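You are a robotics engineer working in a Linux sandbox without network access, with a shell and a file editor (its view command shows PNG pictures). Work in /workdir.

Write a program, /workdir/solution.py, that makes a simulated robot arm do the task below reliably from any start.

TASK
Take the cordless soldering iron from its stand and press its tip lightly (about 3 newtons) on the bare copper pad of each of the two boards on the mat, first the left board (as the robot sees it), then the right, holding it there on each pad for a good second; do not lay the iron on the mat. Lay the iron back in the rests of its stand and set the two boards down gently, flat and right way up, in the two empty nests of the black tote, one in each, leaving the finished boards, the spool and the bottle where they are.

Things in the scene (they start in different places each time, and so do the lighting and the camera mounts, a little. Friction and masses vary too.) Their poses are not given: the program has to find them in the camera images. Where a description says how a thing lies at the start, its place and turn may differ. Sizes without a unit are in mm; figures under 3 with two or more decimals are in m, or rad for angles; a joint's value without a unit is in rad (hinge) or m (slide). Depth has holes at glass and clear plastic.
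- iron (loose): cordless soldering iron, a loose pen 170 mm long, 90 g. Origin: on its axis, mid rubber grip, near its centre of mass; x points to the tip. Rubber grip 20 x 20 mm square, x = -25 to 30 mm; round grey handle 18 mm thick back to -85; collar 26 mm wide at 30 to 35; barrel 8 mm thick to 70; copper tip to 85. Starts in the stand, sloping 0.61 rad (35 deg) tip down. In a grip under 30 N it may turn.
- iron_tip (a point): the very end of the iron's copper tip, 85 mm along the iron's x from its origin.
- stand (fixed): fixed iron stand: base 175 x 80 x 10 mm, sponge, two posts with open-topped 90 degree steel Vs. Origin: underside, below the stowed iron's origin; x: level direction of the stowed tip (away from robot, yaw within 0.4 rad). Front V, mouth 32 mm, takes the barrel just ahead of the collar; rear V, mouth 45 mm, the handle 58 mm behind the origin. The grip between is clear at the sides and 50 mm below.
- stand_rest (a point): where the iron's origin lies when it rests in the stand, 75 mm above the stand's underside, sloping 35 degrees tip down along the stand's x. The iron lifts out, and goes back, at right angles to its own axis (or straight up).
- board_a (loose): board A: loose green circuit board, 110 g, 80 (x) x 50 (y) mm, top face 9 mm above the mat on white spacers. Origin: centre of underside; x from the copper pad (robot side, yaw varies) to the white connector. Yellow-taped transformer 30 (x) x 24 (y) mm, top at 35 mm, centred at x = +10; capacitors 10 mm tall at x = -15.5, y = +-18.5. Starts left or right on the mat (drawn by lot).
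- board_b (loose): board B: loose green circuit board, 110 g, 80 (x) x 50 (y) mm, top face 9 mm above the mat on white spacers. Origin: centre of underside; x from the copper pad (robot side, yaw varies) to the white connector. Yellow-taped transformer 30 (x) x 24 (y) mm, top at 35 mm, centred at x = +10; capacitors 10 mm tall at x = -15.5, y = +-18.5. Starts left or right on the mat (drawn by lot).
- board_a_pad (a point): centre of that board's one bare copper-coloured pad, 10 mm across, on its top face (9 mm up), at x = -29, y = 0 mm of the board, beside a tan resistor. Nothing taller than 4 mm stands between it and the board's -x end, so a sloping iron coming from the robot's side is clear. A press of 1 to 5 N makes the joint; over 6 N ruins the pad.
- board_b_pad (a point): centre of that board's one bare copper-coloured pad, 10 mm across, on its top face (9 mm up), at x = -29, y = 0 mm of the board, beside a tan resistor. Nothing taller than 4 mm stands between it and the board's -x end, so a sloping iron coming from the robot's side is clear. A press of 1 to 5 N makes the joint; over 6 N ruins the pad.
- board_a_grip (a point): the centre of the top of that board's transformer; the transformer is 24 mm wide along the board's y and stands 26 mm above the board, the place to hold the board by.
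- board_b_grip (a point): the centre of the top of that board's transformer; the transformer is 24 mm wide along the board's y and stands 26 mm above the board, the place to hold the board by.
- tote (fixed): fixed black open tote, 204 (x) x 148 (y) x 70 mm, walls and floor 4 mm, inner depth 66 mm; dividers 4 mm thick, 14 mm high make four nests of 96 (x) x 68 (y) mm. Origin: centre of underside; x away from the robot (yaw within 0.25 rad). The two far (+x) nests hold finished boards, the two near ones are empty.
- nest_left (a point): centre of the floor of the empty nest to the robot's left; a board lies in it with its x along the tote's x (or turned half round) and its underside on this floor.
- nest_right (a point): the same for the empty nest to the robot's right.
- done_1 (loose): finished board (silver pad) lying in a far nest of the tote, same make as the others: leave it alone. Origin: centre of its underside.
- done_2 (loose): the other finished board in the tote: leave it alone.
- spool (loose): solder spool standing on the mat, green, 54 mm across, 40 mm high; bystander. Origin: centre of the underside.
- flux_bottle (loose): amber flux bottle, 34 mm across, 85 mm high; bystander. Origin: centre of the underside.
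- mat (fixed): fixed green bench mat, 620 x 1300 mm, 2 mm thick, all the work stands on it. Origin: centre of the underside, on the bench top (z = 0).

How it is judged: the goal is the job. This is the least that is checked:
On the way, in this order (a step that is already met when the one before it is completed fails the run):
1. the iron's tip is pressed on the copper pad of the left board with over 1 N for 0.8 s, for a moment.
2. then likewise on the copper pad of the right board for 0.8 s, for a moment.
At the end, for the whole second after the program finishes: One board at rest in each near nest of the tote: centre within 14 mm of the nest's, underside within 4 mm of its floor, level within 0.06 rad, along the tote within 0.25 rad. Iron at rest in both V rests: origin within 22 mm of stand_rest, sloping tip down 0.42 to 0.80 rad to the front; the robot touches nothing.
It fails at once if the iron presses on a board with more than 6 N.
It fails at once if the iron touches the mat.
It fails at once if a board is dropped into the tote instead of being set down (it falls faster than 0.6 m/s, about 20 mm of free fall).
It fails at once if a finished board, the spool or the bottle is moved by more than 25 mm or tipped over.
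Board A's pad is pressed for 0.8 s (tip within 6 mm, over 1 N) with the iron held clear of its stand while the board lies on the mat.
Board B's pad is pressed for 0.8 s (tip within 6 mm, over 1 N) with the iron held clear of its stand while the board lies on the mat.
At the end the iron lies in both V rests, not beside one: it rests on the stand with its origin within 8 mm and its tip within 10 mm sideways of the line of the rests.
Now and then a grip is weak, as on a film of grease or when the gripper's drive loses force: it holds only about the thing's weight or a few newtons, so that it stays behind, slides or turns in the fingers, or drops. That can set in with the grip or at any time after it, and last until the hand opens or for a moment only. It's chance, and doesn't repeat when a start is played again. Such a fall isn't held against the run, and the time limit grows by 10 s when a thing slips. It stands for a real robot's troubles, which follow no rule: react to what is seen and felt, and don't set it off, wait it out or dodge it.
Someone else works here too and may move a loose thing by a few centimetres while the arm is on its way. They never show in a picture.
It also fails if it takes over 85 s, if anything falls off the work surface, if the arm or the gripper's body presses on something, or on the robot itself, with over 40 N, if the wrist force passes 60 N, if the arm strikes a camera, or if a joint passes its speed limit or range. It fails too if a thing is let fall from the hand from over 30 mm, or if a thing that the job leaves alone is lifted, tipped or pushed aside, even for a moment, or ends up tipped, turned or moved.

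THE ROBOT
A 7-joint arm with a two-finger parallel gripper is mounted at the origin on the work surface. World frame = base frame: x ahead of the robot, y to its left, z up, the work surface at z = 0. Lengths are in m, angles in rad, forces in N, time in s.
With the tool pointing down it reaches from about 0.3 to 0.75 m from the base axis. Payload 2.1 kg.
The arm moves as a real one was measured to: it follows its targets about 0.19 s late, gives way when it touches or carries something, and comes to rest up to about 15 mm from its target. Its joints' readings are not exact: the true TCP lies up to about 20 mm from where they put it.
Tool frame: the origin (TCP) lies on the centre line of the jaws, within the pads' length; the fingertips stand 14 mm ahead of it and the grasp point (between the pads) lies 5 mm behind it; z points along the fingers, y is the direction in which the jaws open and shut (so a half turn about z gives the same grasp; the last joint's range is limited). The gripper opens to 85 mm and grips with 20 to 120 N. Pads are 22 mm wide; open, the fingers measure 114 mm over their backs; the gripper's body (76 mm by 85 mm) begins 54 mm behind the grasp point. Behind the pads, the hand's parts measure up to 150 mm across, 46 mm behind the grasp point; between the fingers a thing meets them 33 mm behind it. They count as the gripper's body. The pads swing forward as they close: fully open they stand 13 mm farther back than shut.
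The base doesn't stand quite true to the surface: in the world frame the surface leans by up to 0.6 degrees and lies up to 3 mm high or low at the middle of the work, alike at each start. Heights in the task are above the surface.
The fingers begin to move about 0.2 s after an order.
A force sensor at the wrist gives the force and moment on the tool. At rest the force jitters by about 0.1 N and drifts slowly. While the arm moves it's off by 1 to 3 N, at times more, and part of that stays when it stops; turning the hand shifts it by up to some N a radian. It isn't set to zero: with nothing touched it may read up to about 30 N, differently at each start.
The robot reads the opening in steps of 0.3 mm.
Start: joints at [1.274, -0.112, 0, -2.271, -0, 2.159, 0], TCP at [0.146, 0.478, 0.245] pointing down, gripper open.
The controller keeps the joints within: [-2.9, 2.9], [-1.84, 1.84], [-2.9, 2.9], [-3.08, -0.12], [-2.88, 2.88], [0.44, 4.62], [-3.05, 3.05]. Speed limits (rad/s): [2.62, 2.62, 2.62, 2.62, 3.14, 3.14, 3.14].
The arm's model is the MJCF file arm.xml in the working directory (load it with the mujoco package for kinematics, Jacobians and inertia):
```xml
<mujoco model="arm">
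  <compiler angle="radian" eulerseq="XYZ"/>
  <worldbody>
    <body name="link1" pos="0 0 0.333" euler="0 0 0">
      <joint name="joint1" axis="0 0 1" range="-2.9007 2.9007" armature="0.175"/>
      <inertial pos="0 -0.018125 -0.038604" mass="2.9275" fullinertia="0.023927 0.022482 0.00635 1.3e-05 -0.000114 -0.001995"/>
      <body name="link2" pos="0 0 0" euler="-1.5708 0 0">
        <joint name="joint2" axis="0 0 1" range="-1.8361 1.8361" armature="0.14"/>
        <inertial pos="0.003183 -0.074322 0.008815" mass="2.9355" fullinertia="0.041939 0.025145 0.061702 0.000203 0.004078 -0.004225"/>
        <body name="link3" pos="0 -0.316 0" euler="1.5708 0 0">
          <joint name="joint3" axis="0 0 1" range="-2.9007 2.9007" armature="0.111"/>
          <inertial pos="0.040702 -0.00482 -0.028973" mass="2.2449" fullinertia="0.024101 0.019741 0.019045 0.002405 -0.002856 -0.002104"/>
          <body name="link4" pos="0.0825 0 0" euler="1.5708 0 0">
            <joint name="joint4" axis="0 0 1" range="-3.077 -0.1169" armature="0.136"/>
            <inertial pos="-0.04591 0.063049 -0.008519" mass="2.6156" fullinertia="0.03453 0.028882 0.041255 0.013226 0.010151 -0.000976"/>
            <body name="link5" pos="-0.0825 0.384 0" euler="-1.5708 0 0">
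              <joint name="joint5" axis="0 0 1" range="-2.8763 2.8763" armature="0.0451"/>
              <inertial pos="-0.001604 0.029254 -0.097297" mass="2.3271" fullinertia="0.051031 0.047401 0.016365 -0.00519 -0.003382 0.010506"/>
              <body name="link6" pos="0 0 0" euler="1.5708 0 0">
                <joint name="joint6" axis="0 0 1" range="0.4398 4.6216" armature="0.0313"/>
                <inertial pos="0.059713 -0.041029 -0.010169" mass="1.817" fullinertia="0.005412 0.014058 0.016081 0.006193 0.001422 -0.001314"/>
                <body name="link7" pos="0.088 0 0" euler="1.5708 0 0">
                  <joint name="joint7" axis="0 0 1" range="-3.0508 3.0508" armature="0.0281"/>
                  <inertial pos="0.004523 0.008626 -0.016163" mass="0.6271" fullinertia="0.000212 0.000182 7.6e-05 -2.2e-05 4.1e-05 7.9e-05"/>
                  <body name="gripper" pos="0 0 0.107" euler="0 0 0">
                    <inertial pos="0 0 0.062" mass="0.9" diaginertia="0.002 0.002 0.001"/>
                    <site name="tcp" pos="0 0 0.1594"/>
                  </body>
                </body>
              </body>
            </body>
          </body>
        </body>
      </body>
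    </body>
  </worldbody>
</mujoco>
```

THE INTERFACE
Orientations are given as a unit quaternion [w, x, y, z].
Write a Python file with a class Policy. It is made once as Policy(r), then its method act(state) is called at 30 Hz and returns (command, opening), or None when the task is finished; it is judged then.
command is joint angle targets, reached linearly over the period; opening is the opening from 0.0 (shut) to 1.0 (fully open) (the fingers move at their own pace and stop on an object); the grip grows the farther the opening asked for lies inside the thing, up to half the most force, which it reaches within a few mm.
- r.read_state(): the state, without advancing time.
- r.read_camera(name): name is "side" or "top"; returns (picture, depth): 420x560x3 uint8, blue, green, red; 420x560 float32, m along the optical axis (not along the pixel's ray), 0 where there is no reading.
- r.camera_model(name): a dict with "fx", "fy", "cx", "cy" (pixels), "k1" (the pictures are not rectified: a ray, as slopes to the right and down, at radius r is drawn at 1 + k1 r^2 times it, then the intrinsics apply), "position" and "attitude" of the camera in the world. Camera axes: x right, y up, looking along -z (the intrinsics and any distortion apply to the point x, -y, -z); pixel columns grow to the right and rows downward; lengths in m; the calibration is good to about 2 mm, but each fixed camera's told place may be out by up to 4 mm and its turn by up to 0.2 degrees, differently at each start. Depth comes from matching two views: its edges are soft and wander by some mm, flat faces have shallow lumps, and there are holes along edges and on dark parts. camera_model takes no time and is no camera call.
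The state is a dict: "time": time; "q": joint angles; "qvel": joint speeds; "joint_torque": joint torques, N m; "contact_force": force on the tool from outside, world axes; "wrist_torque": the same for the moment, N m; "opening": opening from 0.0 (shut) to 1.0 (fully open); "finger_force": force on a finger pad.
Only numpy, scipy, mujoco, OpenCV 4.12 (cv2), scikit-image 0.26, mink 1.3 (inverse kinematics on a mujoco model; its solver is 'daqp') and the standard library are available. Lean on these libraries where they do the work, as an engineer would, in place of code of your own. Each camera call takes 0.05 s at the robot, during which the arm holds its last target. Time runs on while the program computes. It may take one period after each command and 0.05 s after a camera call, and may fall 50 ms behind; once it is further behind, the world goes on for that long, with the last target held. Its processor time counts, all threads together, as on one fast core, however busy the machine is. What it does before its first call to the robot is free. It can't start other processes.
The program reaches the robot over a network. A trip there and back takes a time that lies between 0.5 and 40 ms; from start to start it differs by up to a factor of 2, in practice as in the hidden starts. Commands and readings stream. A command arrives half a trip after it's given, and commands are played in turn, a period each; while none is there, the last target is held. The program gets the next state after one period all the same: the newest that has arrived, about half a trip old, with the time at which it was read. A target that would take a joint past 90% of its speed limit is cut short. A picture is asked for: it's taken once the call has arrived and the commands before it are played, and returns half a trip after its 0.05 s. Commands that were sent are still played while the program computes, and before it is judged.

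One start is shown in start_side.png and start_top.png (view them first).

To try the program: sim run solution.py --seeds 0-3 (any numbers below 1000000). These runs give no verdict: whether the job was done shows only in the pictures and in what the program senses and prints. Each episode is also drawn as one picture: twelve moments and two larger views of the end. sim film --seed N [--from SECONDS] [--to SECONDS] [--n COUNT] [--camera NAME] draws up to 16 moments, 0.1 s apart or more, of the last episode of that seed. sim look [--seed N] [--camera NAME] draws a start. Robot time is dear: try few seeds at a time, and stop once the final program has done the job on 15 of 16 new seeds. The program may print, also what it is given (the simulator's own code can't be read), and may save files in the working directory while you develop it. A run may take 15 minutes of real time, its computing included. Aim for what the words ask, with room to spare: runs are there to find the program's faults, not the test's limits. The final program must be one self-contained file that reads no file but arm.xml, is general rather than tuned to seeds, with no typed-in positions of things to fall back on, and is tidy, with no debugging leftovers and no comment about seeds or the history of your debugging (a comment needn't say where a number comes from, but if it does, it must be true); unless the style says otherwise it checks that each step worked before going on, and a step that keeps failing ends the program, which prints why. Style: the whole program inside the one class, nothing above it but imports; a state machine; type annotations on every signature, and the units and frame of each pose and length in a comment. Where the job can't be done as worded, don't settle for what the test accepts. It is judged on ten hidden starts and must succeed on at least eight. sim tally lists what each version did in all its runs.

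View /workdir/start_side.png

View /workdir/start_top.png

```bash
cd /workdir; ls -la; sim --help; sim run --help; sim look --help; sim film --help; nproc; free -g; python -V
```

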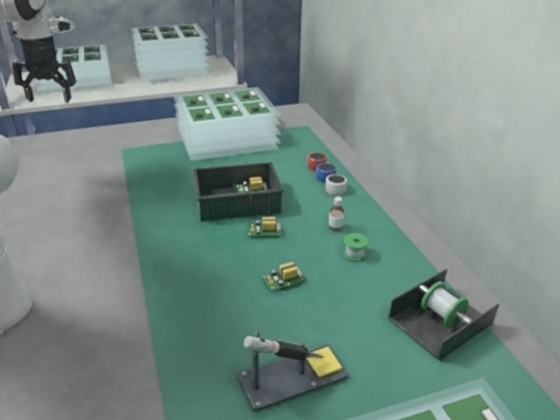

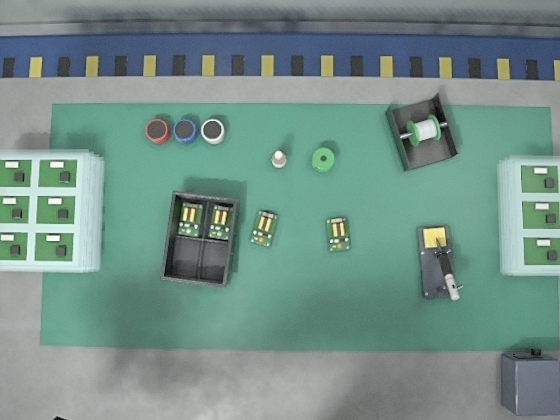

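```text
total 584
drwxr-xr-x  3 agent agent   4096 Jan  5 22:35 .
drwxr-xr-x 23 root  root    4096 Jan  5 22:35 ..
-rw-r--r--  1 agent agent   2518 Jan  1  1970 arm.xml
drwxr-xr-x  2 agent agent   4096 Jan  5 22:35 pics
-rw-r--r--  1 agent agent 282339 Jan  1  1970 start_side.png
-rw-r--r--  1 agent agent 296026 Jan  1  1970 start_top.png
usage: sim [-h] {run,look,film,tally} ...

positional arguments:
  {run,look,film,tally}

options:
  -h, --help            show this help message and exit
usage: sim run [-h] [--seeds SEEDS] [--film] program

positional arguments:
  program

options:
  -h, --help     show this help message and exit
  --seeds SEEDS
  --film
usage: sim look [-h] [--seed SEED] [--camera CAMERA]

options:
  -h, --help       show this help message and exit
  --seed SEED
  --camera CAMERA
usage: sim film [-h] [--seed SEED] [--from START] [--to STOP] [--n N]
                [--camera CAMERA]

options:
  -h, --help       show this help message and exit
  --seed SEED
  --from START
  --to STOP
  --n N
  --camera CAMERA
4
               total        used        free      shared  buff/cache   available
Mem:               7           0           6           0           0           7
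Swap:              0           0           0
Python 3.13.15
```

```bash
cd /workdir; mkdir -p data dev; cat > dev/probe0.py <<'E'
import numpy as np, pickle, time, os, glob
class Policy:
    def __init__(s, r):
        s.r=r; s.n=0
    def act(s, st):
        r=s.r
        d={'state':st}
        for c in ('top','side'):
            d[c]=[r.read_camera(c) for _ in range(4)]
            d[c+'_m']=r.camera_model(c)
            print(c,d[c+'_m'])
        print(st, r.read_state()['time'], os.getcwd())
        k=len(glob.glob('data/p0_*'))
        pickle.dump(d,open(f'data/p0_{time.time():.3f}.pkl','wb'))
        return None
E
time sim run dev/probe0.py --seeds 0-7; ls data pics
```

```text
seed 0: ran (1.82 s)
  peaks (forces smoothed over 0.04 s; joint_speed as a share of its limit): {'wrist_N': 0.05, 'joint_speed': 0.0}
  printed:
    top {'fx': 484.7936580105312, 'fy': 484.7936580105312, 'cx': 284.75875169999836, 'cy': 210.9457017507122, 'k1': -0.07086952151429884, 'position': array([0.51585932, 0.02179145, 1.21045264]), 'attitude': array([-0.7042443 , -0.0329406 ,  0.03776441,  0.70818693])}
    side {'fx': 517.8770048207726, 'fy': 517.8770048207726, 'cx': 285.6548169608728, 'cy': 212.0285392266584, 'k1': -0.05337735479914714, 'position': array([ 0.32077671, -0.87358387,  0.71925018]), 'attitude': array([ 0.87245247,  0.4596947 , -0.08073019, -0.14487963])}
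    {'time': 0.0, 'q': array([ 1.27398164e+00, -1.12650866e-01, -1.17937901e-03, -2.27000381e+00,
           -1.94827611e-07,  2.15935926e+00,  3.49667395e-05]), 'qvel': array([-5.81997373e-04, -7.94240125e-05, -7.76501609e-04, -5.31275366e-04,
            1.87071047e-04,  6.26054797e-04, -3.89598349e-04]), 'joint_torque': array([  0.09490325, -26.64366112,   0.04067964,  22.62145814,
             0.66405573,   2.31267618,  -0.03619896]), 'contact_force': array([  3.37425535,   6.50372521, -10.89491352]), 'wrist_torque': array([ 0.16146271, -0.21261595, -0.07812791]), 'finger_force': 0.0, 'opening': 1.0011709601873537} 0.5083 /workdir
seed 1: ran (1.8 s)
  peaks (forces smoothed over 0.04 s; joint_speed as a share of its limit): {'wrist_N': 0.05, 'joint_speed': 0.0}
  printed:
    top {'fx': 484.7936580105312, 'fy': 484.7936580105312, 'cx': 284.75875169999836, 'cy': 210.9457017507122, 'k1': -0.07086952151429884, 'position': array([0.50088775, 0.03170761, 1.23309742]), 'attitude': array([-0.69895384, -0.03729059,  0.03999431,  0.7130732 ])}
    side {'fx': 517.8770048207726, 'fy': 517.8770048207726, 'cx': 285.6548169608728, 'cy': 212.0285392266584, 'k1': -0.05337735479914714, 'position': array([ 0.32032565, -0.85898548,  0.73336603]), 'attitude': array([ 0.87260662,  0.4557606 , -0.07066149, -0.16076976])}
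    {'time': 0.0, 'q': array([ 1.27400396e+00, -1.12630418e-01, -1.21049647e-03, -2.27002603e+00,
            6.10832013e-06,  2.15941828e+00, -9.13653073e-06]), 'qvel': array([-4.83466522e-04,  1.70809070e-04,  5.09024705e-04,  5.16283138e-05,
            2.71650593e-04,  1.14602759e-04, -1.96558453e-04]), 'joint_torque': array([  0.09585338, -26.63659123,   0.0440784 ,  22.62987406,
             0.6703535 ,   2.31539151,  -0.03630965]), 'contact_force': array([ 0.97359761, -6.1870675 , -2.8090467 ]), 'wrist_torque': array([-0.0697895 ,  0.01594637, -0.06980194]), 'finger_force': 0.0, 'opening': 1.0011709601873537} 0.5 /workdir
seed 2: ran (1.82 s)
  peaks (forces smoothed over 0.04 s; joint_speed as a share of its limit): {'wrist_N': 0.05, 'joint_speed': 0.0}
  printed:
    top {'fx': 484.7936580105312, 'fy': 484.7936580105312, 'cx': 284.75875169999836, 'cy': 210.9457017507122, 'k1': -0.07086952151429884, 'position': array([0.51057199, 0.04963254, 1.2360683 ]), 'attitude': array([ 0.71190139,  0.02594118, -0.04736736, -0.70019983])}
    side {'fx': 517.8770048207726, 'fy': 517.8770048207726, 'cx': 285.6548169608728, 'cy': 212.0285392266584, 'k1': -0.05337735479914714, 'position': array([ 0.31610335, -0.85619317,  0.75476842]), 'attitude': array([ 0.8788336 ,  0.44377009, -0.08329096, -0.15421491])}
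    {'time': 0.0, 'q': array([ 1.27403399e+00, -1.12629654e-01, -1.19614565e-03, -2.27000590e+00,
           -1.81676864e-05,  2.15943618e+00,  5.73374722e-06]), 'qvel': array([ 0.00051183,  0.00043965,  0.00018532, -0.0010225 ,  0.00018847,
           -0.0002292 , -0.00040484]), 'joint_torque': array([  0.0947757 , -26.64308058,   0.03351189,  22.62138103,
             0.6659926 ,   2.313156  ,  -0.04384616]), 'contact_force': array([-0.25211979, -2.36844767, -9.34622779]), 'wrist_torque': array([ 0.07649803,  0.1339493 , -0.03684526]), 'finger_force': 0.0, 'opening': 1.0011709601873537} 0.5083 /workdir
seed 3: ran (1.81 s)
  peaks (forces smoothed over 0.04 s; joint_speed as a share of its limit): {'wrist_N': 0.05, 'joint_speed': 0.0}
  printed:
    top {'fx': 484.7936580105312, 'fy': 484.7936580105312, 'cx': 284.75875169999836, 'cy': 210.9457017507122, 'k1': -0.07086952151429884, 'position': array([0.52383806, 0.03271566, 1.23743853]), 'attitude': array([ 0.71472193,  0.02846772, -0.0242049 , -0.69840982])}
    side {'fx': 517.8770048207726, 'fy': 517.8770048207726, 'cx': 285.6548169608728, 'cy': 212.0285392266584, 'k1': -0.05337735479914714, 'position': array([ 0.30036708, -0.85164793,  0.71896176]), 'attitude': array([ 0.87223594,  0.45753515, -0.08405592, -0.15099887])}
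    {'time': 0.0, 'q': array([ 1.27401235e+00, -1.12633669e-01, -1.21843174e-03, -2.27000843e+00,
            3.61392481e-05,  2.15940652e+00,  1.27696704e-05]), 'qvel': array([ 0.00016012,  0.00057263, -0.00035144, -0.00086561, -0.00013797,
           -0.00080683, -0.00049271]), 'joint_torque': array([  0.10195348, -26.6400615 ,   0.037203  ,  22.61492443,
             0.66580879,   2.31725955,  -0.03483414]), 'contact_force': array([ 3.06580448, -0.01492316,  0.28123711]), 'wrist_torque': array([ 0.00031732, -0.04273556, -0.02493232]), 'finger_force': 0.0, 'opening': 1.0011709601873537} 0.5 /workdir
seed 4: ran (1.82 s)
  peaks (forces smoothed over 0.04 s; joint_speed as a share of its limit): {'wrist_N': 0.05, 'joint_speed': 0.0}
  printed:
    top {'fx': 484.7936580105312, 'fy': 484.7936580105312, 'cx': 284.75875169999836, 'cy': 210.9457017507122, 'k1': -0.07086952151429884, 'position': array([0.50154521, 0.01891375, 1.23741439]), 'attitude': array([ 0.71045793,  0.04350035, -0.03595971, -0.70147284])}
    side {'fx': 517.8770048207726, 'fy': 517.8770048207726, 'cx': 285.6548169608728, 'cy': 212.0285392266584, 'k1': -0.05337735479914714, 'position': array([ 0.33609032, -0.88537679,  0.74792569]), 'attitude': array([ 0.87889168,  0.45428424, -0.06689211, -0.12923114])}
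    {'time': 0.0, 'q': array([ 1.27400922e+00, -1.12629478e-01, -1.20244646e-03, -2.26999054e+00,
            1.07628017e-05,  2.15940500e+00, -3.56507974e-05]), 'qvel': array([-1.03011929e-04, -9.95839252e-05, -5.27807396e-04, -3.72364427e-04,
            1.20452279e-04, -5.31822639e-04, -4.94456248e-04]), 'joint_torque': array([  0.09731286, -26.64880228,   0.03461943,  22.62267756,
             0.66259261,   2.32246337,  -0.04555884]), 'contact_force': array([-7.62715293, -0.63555824, -2.30845664]), 'wrist_torque': array([ 0.01216331,  0.23432477, -0.08022882]), 'finger_force': 0.0, 'opening': 1.0011709601873537} 0.5083 /workdir
seed 5: ran (1.79 s)
  peaks (forces smoothed over 0.04 s; joint_speed as a share of its limit): {'wrist_N': 0.05, 'joint_speed': 0.0}
  printed:
    top {'fx': 484.7936580105312, 'fy': 484.7936580105312, 'cx': 284.75875169999836, 'cy': 210.9457017507122, 'k1': -0.07086952151429884, 'position': array([0.5097792 , 0.04416562, 1.22436739]), 'attitude': array([-0.70139339, -0.02566148,  0.04144799,  0.71110538])}
    side {'fx': 517.8770048207726, 'fy': 517.8770048207726, 'cx': 285.6548169608728, 'cy': 212.0285392266584, 'k1': -0.05337735479914714, 'position': array([ 0.30446283, -0.86208143,  0.73775753]), 'attitude': array([ 0.86857119,  0.46183284, -0.07407299, -0.1637306 ])}
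    {'time': 0.0, 'q': array([ 1.27401403e+00, -1.12653138e-01, -1.20824832e-03, -2.27004246e+00,
            1.50015108e-05,  2.15937696e+00, -4.24089068e-05]), 'qvel': array([-2.38686805e-04, -3.97645644e-04, -1.35754097e-05, -5.41779104e-04,
            1.59031926e-04, -1.24666726e-03, -8.85116445e-04]), 'joint_torque': array([  0.10026169, -26.65051943,   0.0410991 ,  22.6116702 ,
             0.66131684,   2.31140021,  -0.03331384]), 'contact_force': array([ 1.49592137, -7.65246705, -1.49352308]), 'wrist_torque': array([-0.44376979, -0.14944737,  0.3306555 ]), 'finger_force': 0.0, 'opening': 1.0011709601873537} 0.4917 /workdir
seed 6: ran (1.81 s)
  peaks (forces smoothed over 0.04 s; joint_speed as a share of its limit): {'wrist_N': 0.05, 'joint_speed': 0.0}
  printed:
    top {'fx': 484.7936580105312, 'fy': 484.7936580105312, 'cx': 284.75875169999836, 'cy': 210.9457017507122, 'k1': -0.07086952151429884, 'position': array([0.53783287, 0.01767291, 1.22538554]), 'attitude': array([ 0.71078954,  0.0273503 , -0.0312464 , -0.70217794])}
    side {'fx': 517.8770048207726, 'fy': 517.8770048207726, 'cx': 285.6548169608728, 'cy': 212.0285392266584, 'k1': -0.05337735479914714, 'position': array([ 0.32178085, -0.87484782,  0.73093945]), 'attitude': array([ 0.87402632,  0.4613603 , -0.08178517, -0.1285918 ])}
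    {'time': 0.0, 'q': array([ 1.27397964e+00, -1.12656802e-01, -1.20905425e-03, -2.27001800e+00,
           -2.55829839e-05,  2.15943233e+00, -3.80281354e-06]), 'qvel': array([ 1.36221629e-04, -1.52331844e-04, -4.33490328e-04, -3.22525157e-04,
           -8.30276424e-07, -5.72988836e-04, -4.30646408e-04]), 'joint_torque': array([  0.10330847, -26.63695759,   0.04098136,  22.62272641,
             0.65819283,   2.31677994,  -0.04124571]), 'contact_force': array([-3.40253522,  8.64899179,  0.96431172]), 'wrist_torque': array([0.23247963, 0.08441212, 0.06370904]), 'finger_force': 0.0, 'opening': 1.0011709601873537} 0.5 /workdir
seed 7: ran (1.8 s)
  peaks (forces smoothed over 0.04 s; joint_speed as a share of its limit): {'wrist_N': 0.05, 'joint_speed': 0.0}
  printed:
    top {'fx': 484.7936580105312, 'fy': 484.7936580105312, 'cx': 284.75875169999836, 'cy': 210.9457017507122, 'k1': -0.07086952151429884, 'position': array([0.49814253, 0.02326579, 1.21663975]), 'attitude': array([ 0.71593276,  0.04296773, -0.03531904, -0.69595016])}
    side {'fx': 517.8770048207726, 'fy': 517.8770048207726, 'cx': 285.6548169608728, 'cy': 212.0285392266584, 'k1': -0.05337735479914714, 'position': array([ 0.30287717, -0.87887355,  0.738537  ]), 'attitude': array([ 0.87333941,  0.45592492, -0.06786625, -0.15749573])}
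    {'time': 0.0, 'q': array([ 1.27398782e+00, -1.12628717e-01, -1.21380848e-03, -2.27005103e+00,
            1.09426742e-05,  2.15938419e+00, -4.97567117e-06]), 'qvel': array([ 0.0001223 ,  0.00025878,  0.00033447, -0.00091743,  0.00011032,
           -0.00013325, -0.00074678]), 'joint_torque': array([  0.10940996, -26.64798289,   0.02922305,  22.62926885,
             0.6620728 ,   2.30507533,  -0.03567934]), 'contact_force': array([ 1.81655939, -6.07540994,  0.67492811]), 'wrist_torque': array([-0.13376818, -0.03555697,  0.01825583]), 'finger_force': 0.0, 'opening': 1.0011709601873537} 0.5 /workdir
8 run
data:
p0_1799188526.729.pkl
p0_1799188526.788.pkl
p0_1799188527.133.pkl
p0_1799188527.135.pkl
p0_1799188533.796.pkl
p0_1799188533.846.pkl
p0_1799188534.130.pkl
p0_1799188534.135.pkl

pics:

real	0m14.572s
user	0m0.022s
sys	0m0.000s
```

```bash
cd /workdir; cat > dev/u.py <<'E'
import numpy as np, pickle, glob, cv2
from scipy.spatial.transform import Rotation as Rot
def load(p='data/p0_*'): return [pickle.load(open(f,'rb')) for f in sorted(glob.glob(p))]
def camR(m): return Rot.from_quat(np.roll(m['attitude'],-1)).as_matrix()@np.diag([1,-1,-1])
def proj(m,P):
    c=(np.asarray(P)-m['position'])@camR(m); x=c[...,0]/c[...,2]; y=c[...,1]/c[...,2]
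    k=1+m['k1']*(x*x+y*y)
    return np.stack([m['fx']*x*k+m['cx'],m['fy']*y*k+m['cy']],-1)
def cloud(m,d):
    u,v=np.meshgrid(np.arange(560),np.arange(420)); xd=(u-m['cx'])/m['fx']; yd=(v-m['cy'])/m['fy']
    x,y=xd,yd
    for _ in range(8):
        k=1+m['k1']*(x*x+y*y); x=xd/k;y=yd/k
    return (np.stack([x,y,np.ones_like(x)],-1)*d[...,None])@camR(m).T+m['position']
def hcol(z,lo,hi,valid=None):
    im=cv2.applyColorMap(np.clip((z-lo)/(hi-lo)*255,0,255).astype(np.uint8),cv2.COLORMAP_TURBO)
    if valid is not None: im[~valid]=0
    return im
def up(im,k,i=cv2.INTER_CUBIC): return cv2.resize(im,None,fx=k,fy=k,interpolation=i)
E
cat > /tmp/a.py <<'E'
import sys; sys.path.insert(0,'dev')
from u import *
D=load()
cv2.imwrite('pics/a.png',np.vstack([np.hstack([D[i*2+j]['top'][0][0][70:370] for j in range(2)]) for i in range(4)]))
cv2.imwrite('pics/b.png',np.vstack([np.hstack([D[i*2+j]['side'][0][0][100:] for j in range(2)]) for i in range(4)]))
d=D[0]; im,dp=d['top'][0]; P=cloud(d['top_m'],dp)
cv2.imwrite('pics/c.png',np.vstack([up(im[160:330,140:500],4),up(hcol(P[...,2],-.01,.11,dp>0)[160:330,140:500],4,0)]))
im,dp=d['side'][0]; P=cloud(d['side_m'],dp)
cv2.imwrite('pics/d.png',np.hstack([up(im[140:420,170:400],3),up(hcol(P[...,2],-.01,.11,dp>0)[140:420,170:400],3,0)]))
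for c in('top','side'):
  a=np.array([x[1] for x in d[c]]); ok=(a>0).all(0); print(np.median(a.std(0)[ok]),ok.mean(),(a>0).any(0).mean(), np.array([x[0] for x in d[c]]).std(0).mean())
E
python /tmp/a.py
```

View /workdir/pics/a.png

View /workdir/pics/b.png

View /workdir/pics/c.png

View /workdir/pics/d.png

```text
0.0023875604 0.9030144557823129 0.9417389455782313 1.5615265220400874
0.0031173588 0.8450680272108844 0.9176913265306123 1.1831591807203534
```

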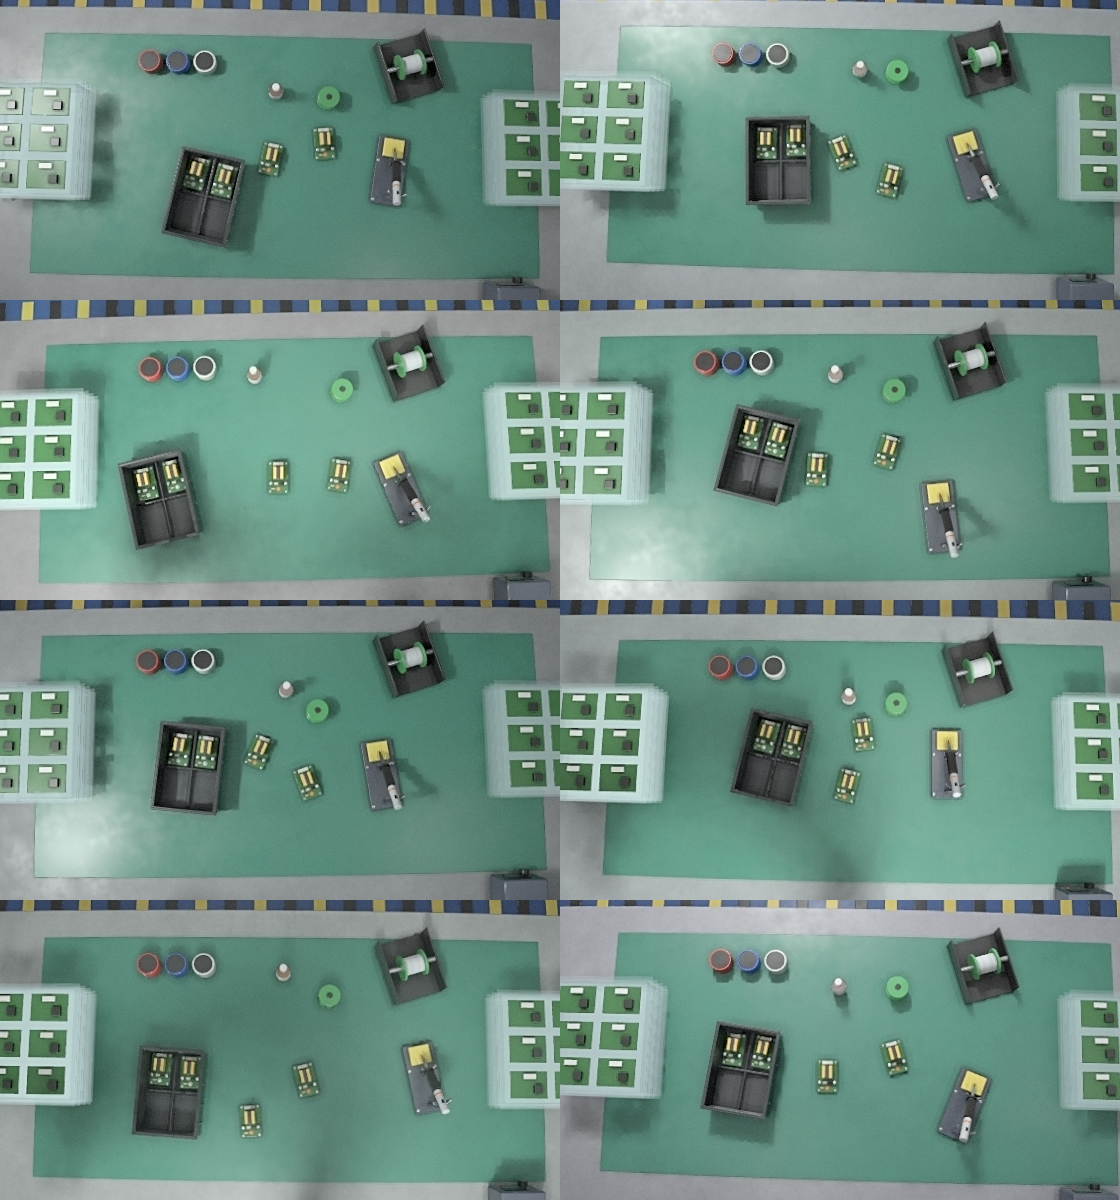

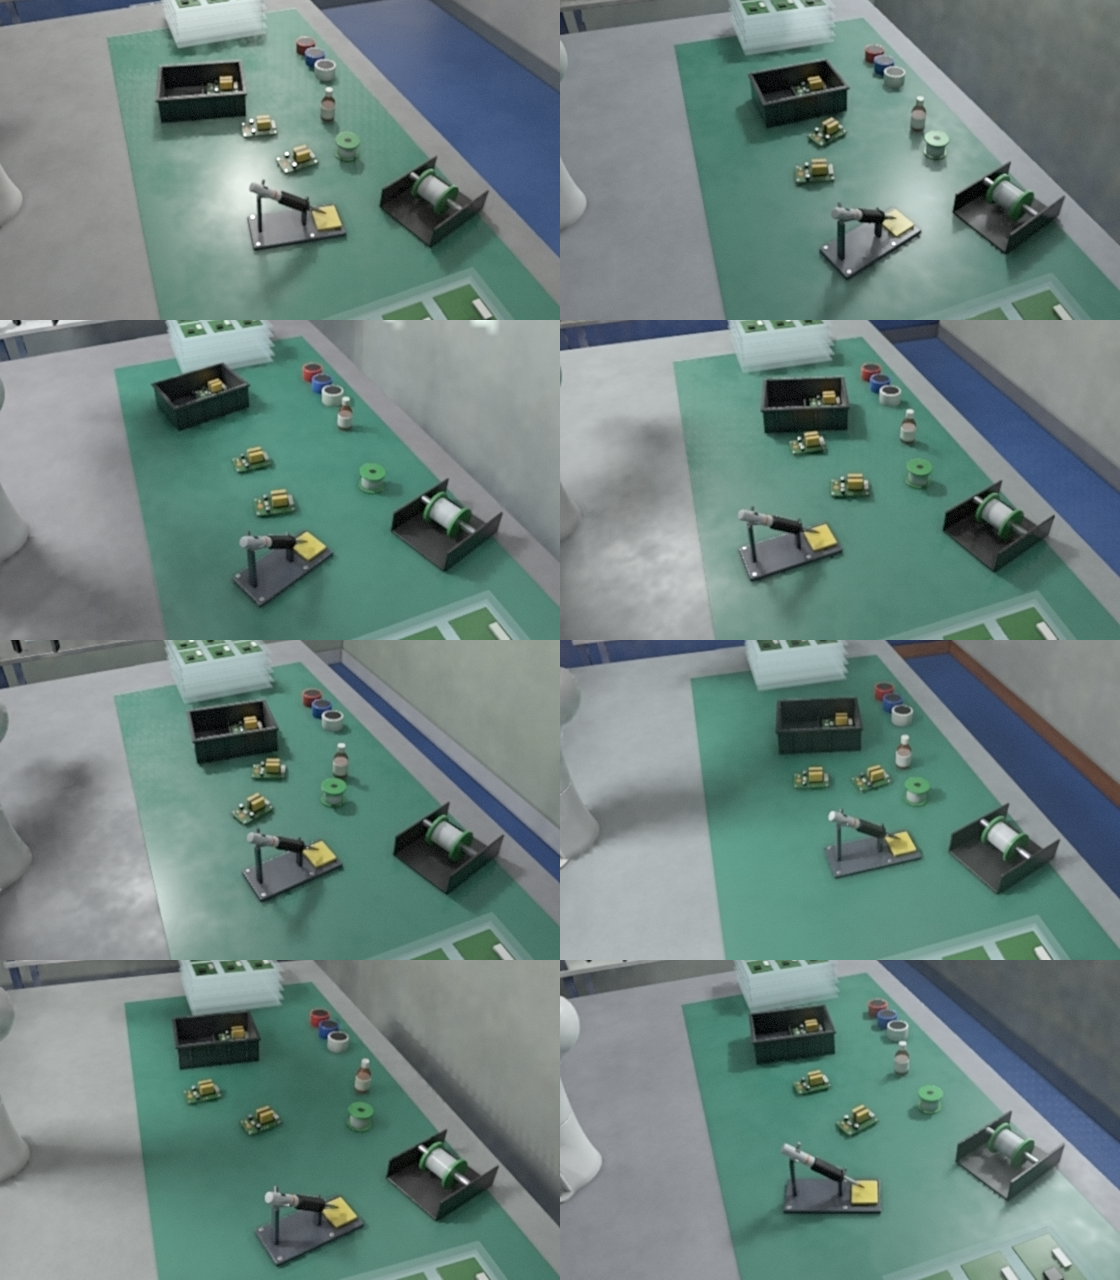

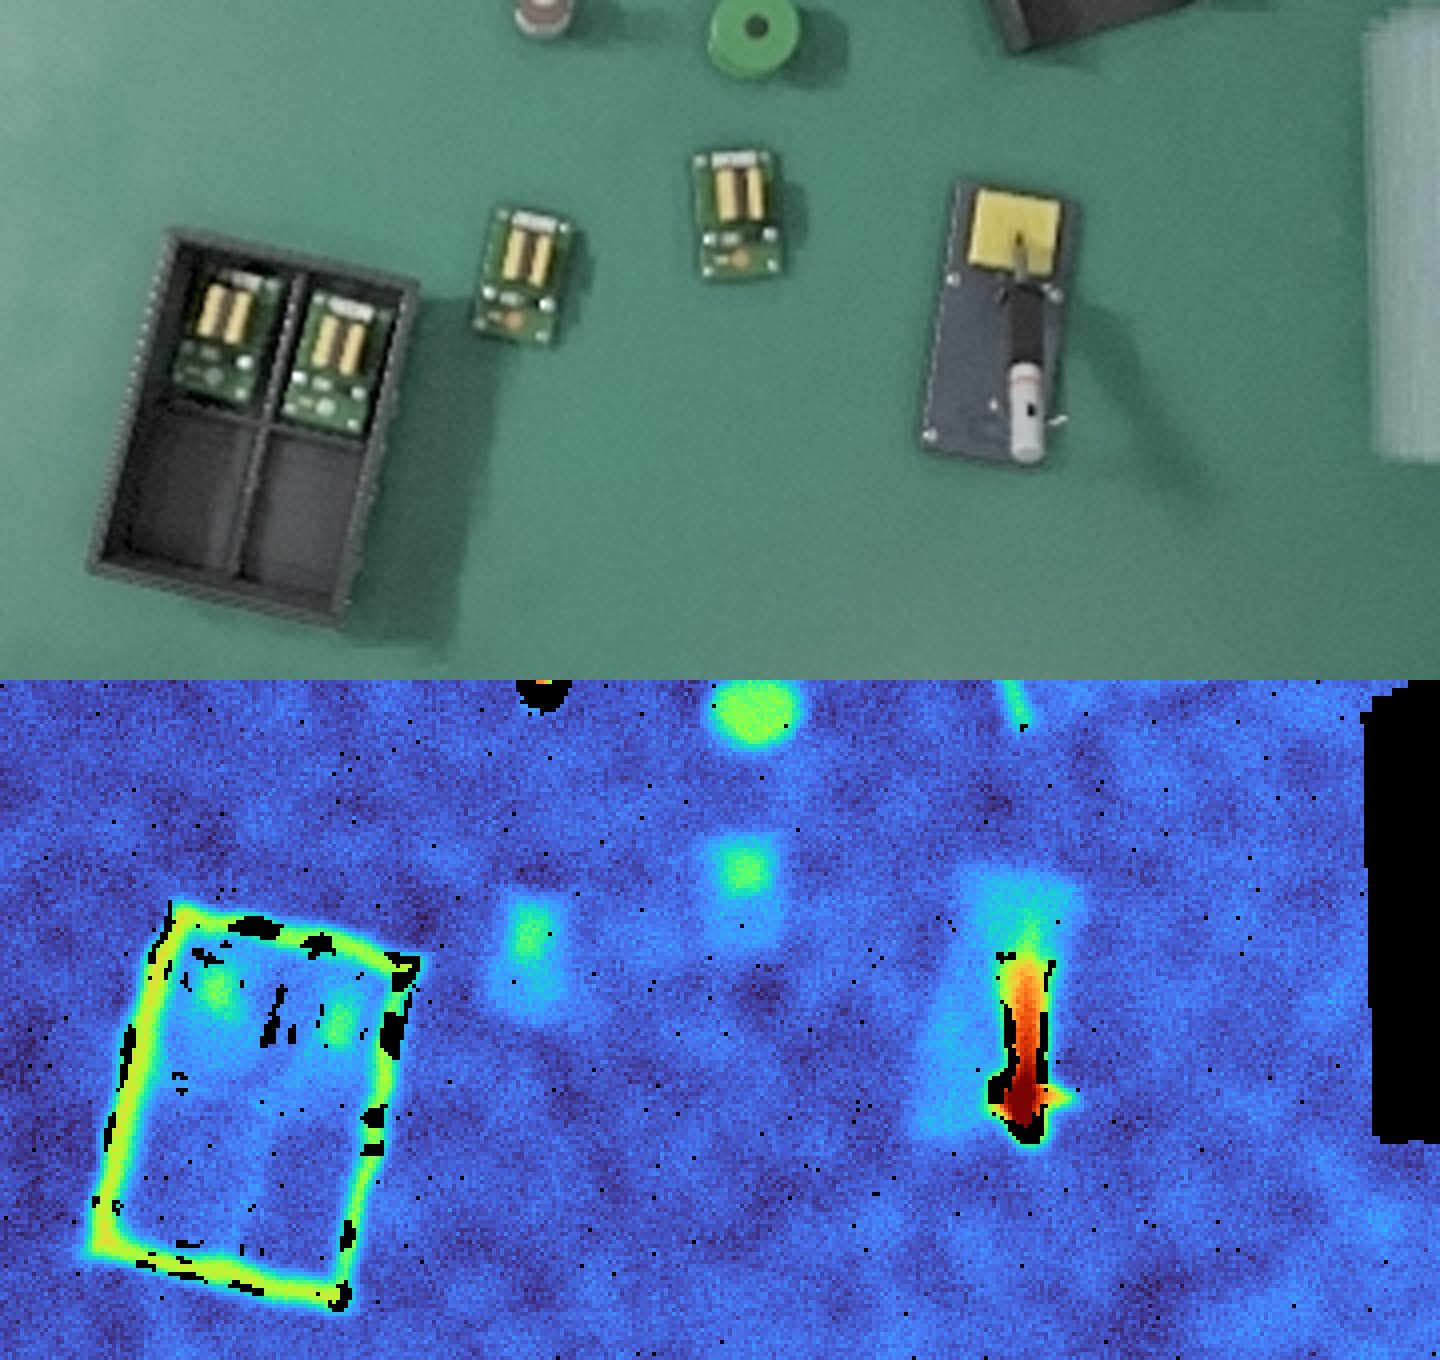

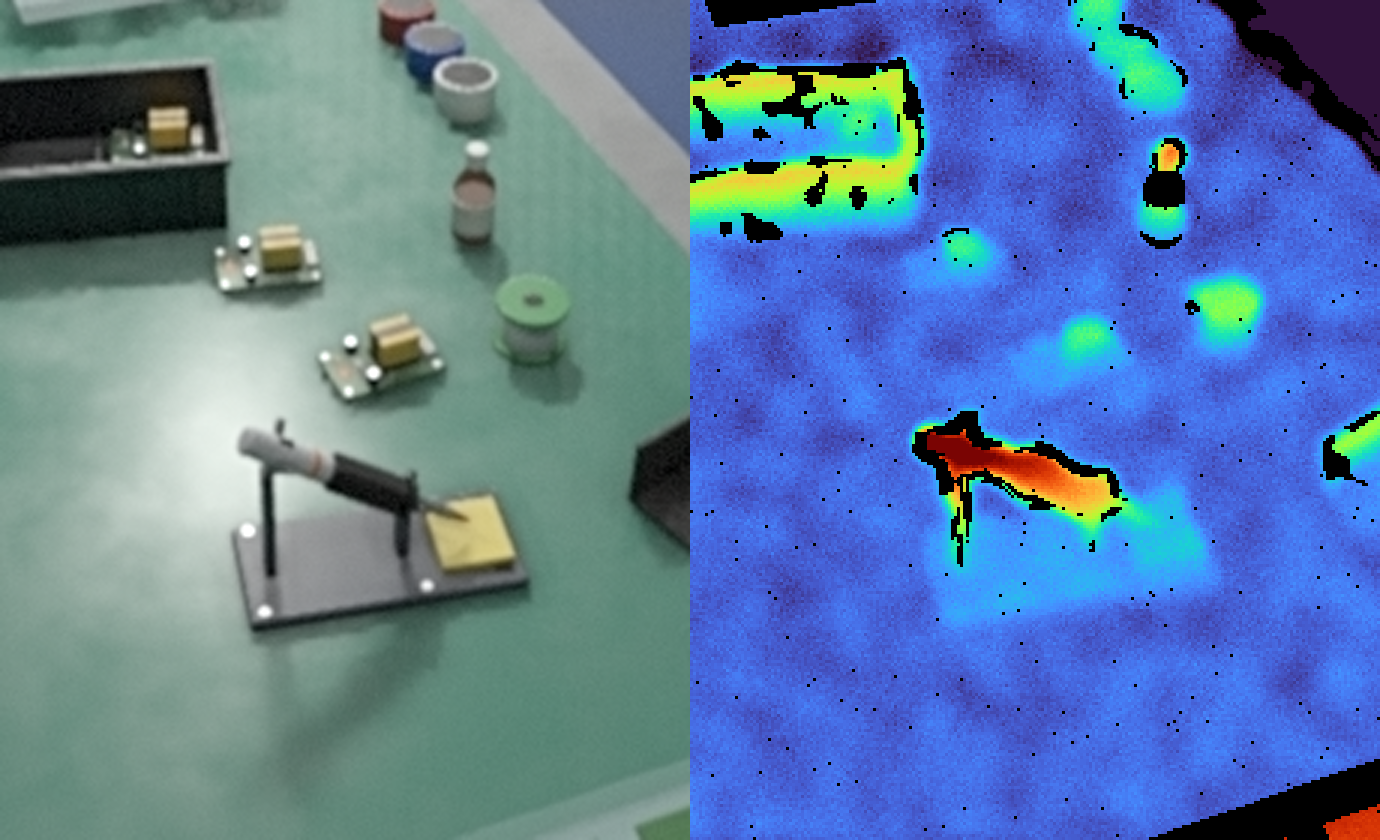

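```bash
cd /workdir; cat > dev/probe1.py <<'E'
import numpy as np, pickle, time, mujoco
from scipy.spatial.transform import Rotation as Rot
class Policy:
    def __init__(s, r):
        s.r=r; s.m=mujoco.MjModel.from_xml_path('arm.xml'); s.d=mujoco.MjData(s.m)
        s.g=s.run(); s.log=[]; s.shots=[]; s.op=1.0; s.tag=''
    def fk(s,q):
        s.d.qpos[:]=q; mujoco.mj_kinematics(s.m,s.d); mujoco.mj_comPos(s.m,s.d)
        J=np.zeros((6,7)); mujoco.mj_jacSite(s.m,s.d,J[:3],J[3:],0)
        return s.d.site_xpos[0].copy(), s.d.site_xmat[0].reshape(3,3).copy(),J
    def ik(s,p,R,q):
        q=q.copy()
        for _ in range(6):
            a,B,J=s.fk(q); e=np.r_[p-a,Rot.from_matrix(R@B.T).as_rotvec()]
            J[:,2]=0
            q+=J.T@np.linalg.solve(J@J.T+1e-6*np.eye(6),e)
        return q
    def ori(s,yaw,tilt): return Rot.from_euler('ZYX',[yaw,-tilt,np.pi]).as_matrix()
    def move(s,p,R,T,lin=False):
        a,B,_=s.fk(s.q); w=Rot.from_matrix(R@B.T).as_rotvec(); n=int(T*30)
        for i in range(1,n+1):
            u=i/n
            if not lin: u=u**3*(10-15*u+6*u*u)
            s.q=s.ik(a+(np.array(p)-a)*u,Rot.from_rotvec(w*u).as_matrix()@B,s.q); yield
    def wait(s,T):
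        for _ in range(int(T*30)): yield
    def shot(s):
        s.shots.append({'top':s.r.read_camera('top'),'side':s.r.read_camera('side'),'state':s.r.read_state()})
    def run(s):
        s.q=s.st['q'].copy(); s.shot(); print(s.fk(s.q)[1])
        for p,y,t,o in [((.45,.2,.2),0,0,1),((.5,0.05,.10),.3,0,.6),((.5,-.3,.16),0,.25,.6),((.45,-.3,.17),.3,0,.6),((.45,-.1,.10),-.3,.25,.25),((.55,-.05,.10),0,0,.6),((.42,0,.1),0,.25,0)]:
            s.op=o; s.tag='move'
            yield from s.move(p,s.ori(y,t),2); s.tag='wait'; yield from s.wait(1.5); s.shot()
        R=s.ori(0,.25)
        for z,T in[(.08,4),(.1,2),(.08,2),(.075,2)]:
            yield from s.move((.42,0,z),R,T,True); yield from s.wait(1.5)
        pickle.dump(dict(log=s.log,shots=s.shots,top_m=s.r.camera_model('top'),side_m=s.r.camera_model('side')),open(f'data/p1_{time.time():.3f}.pkl','wb'))
    def act(s, st):
        s.st=st
        try: next(s.g)
        except StopIteration: return None
        s.log.append(dict(st,cmd=s.q.copy(),p=s.fk(st['q'])[0],pc=s.fk(s.q)[0]))
        return s.q,s.op
E
time sim run dev/probe1.py --seeds 0-1; python -c "import matplotlib; print(matplotlib.__version__)"; ls pics
```

```text
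seed 0: ran (42.89 s, 0.06 s of it while the program computed)
  peaks (forces smoothed over 0.04 s; joint_speed as a share of its limit): {'wrist_N': 1.03, 'joint_speed': 0.32}
  printed:
    [[ 2.93628324e-01  9.55919557e-01  4.55462505e-04]
     [ 9.55917560e-01 -2.93628644e-01  1.95883537e-03]
     [ 2.00622588e-03 -1.39784942e-04 -9.99997978e-01]]
seed 1: ran (42.83 s)
  peaks (forces smoothed over 0.04 s; joint_speed as a share of its limit): {'wrist_N': 1.03, 'joint_speed': 0.32}
  printed:
    [[ 2.93597740e-01  9.55928953e-01  4.51949892e-04]
     [ 9.55926920e-01 -2.93598051e-01  1.97702557e-03]
     [ 2.02258759e-03 -1.48419170e-04 -9.99997944e-01]]
seed 0 drawn, picture: /workdir/pics/film_10_0.png
seed 1 drawn, picture: /workdir/pics/film_10_1.png
2 run
a.png
b.png
c.png
d.png
film_10_0.png
film_10_1.png

real	0m34.817s
user	0m0.017s
sys	0m0.008s
Traceback (most recent call last):
  File "<string>", line 1, in <module>
    import matplotlib; print(matplotlib.__version__)
    ^^^^^^^^^^^^^^^^^
ModuleNotFoundError: No module named 'matplotlib'
```

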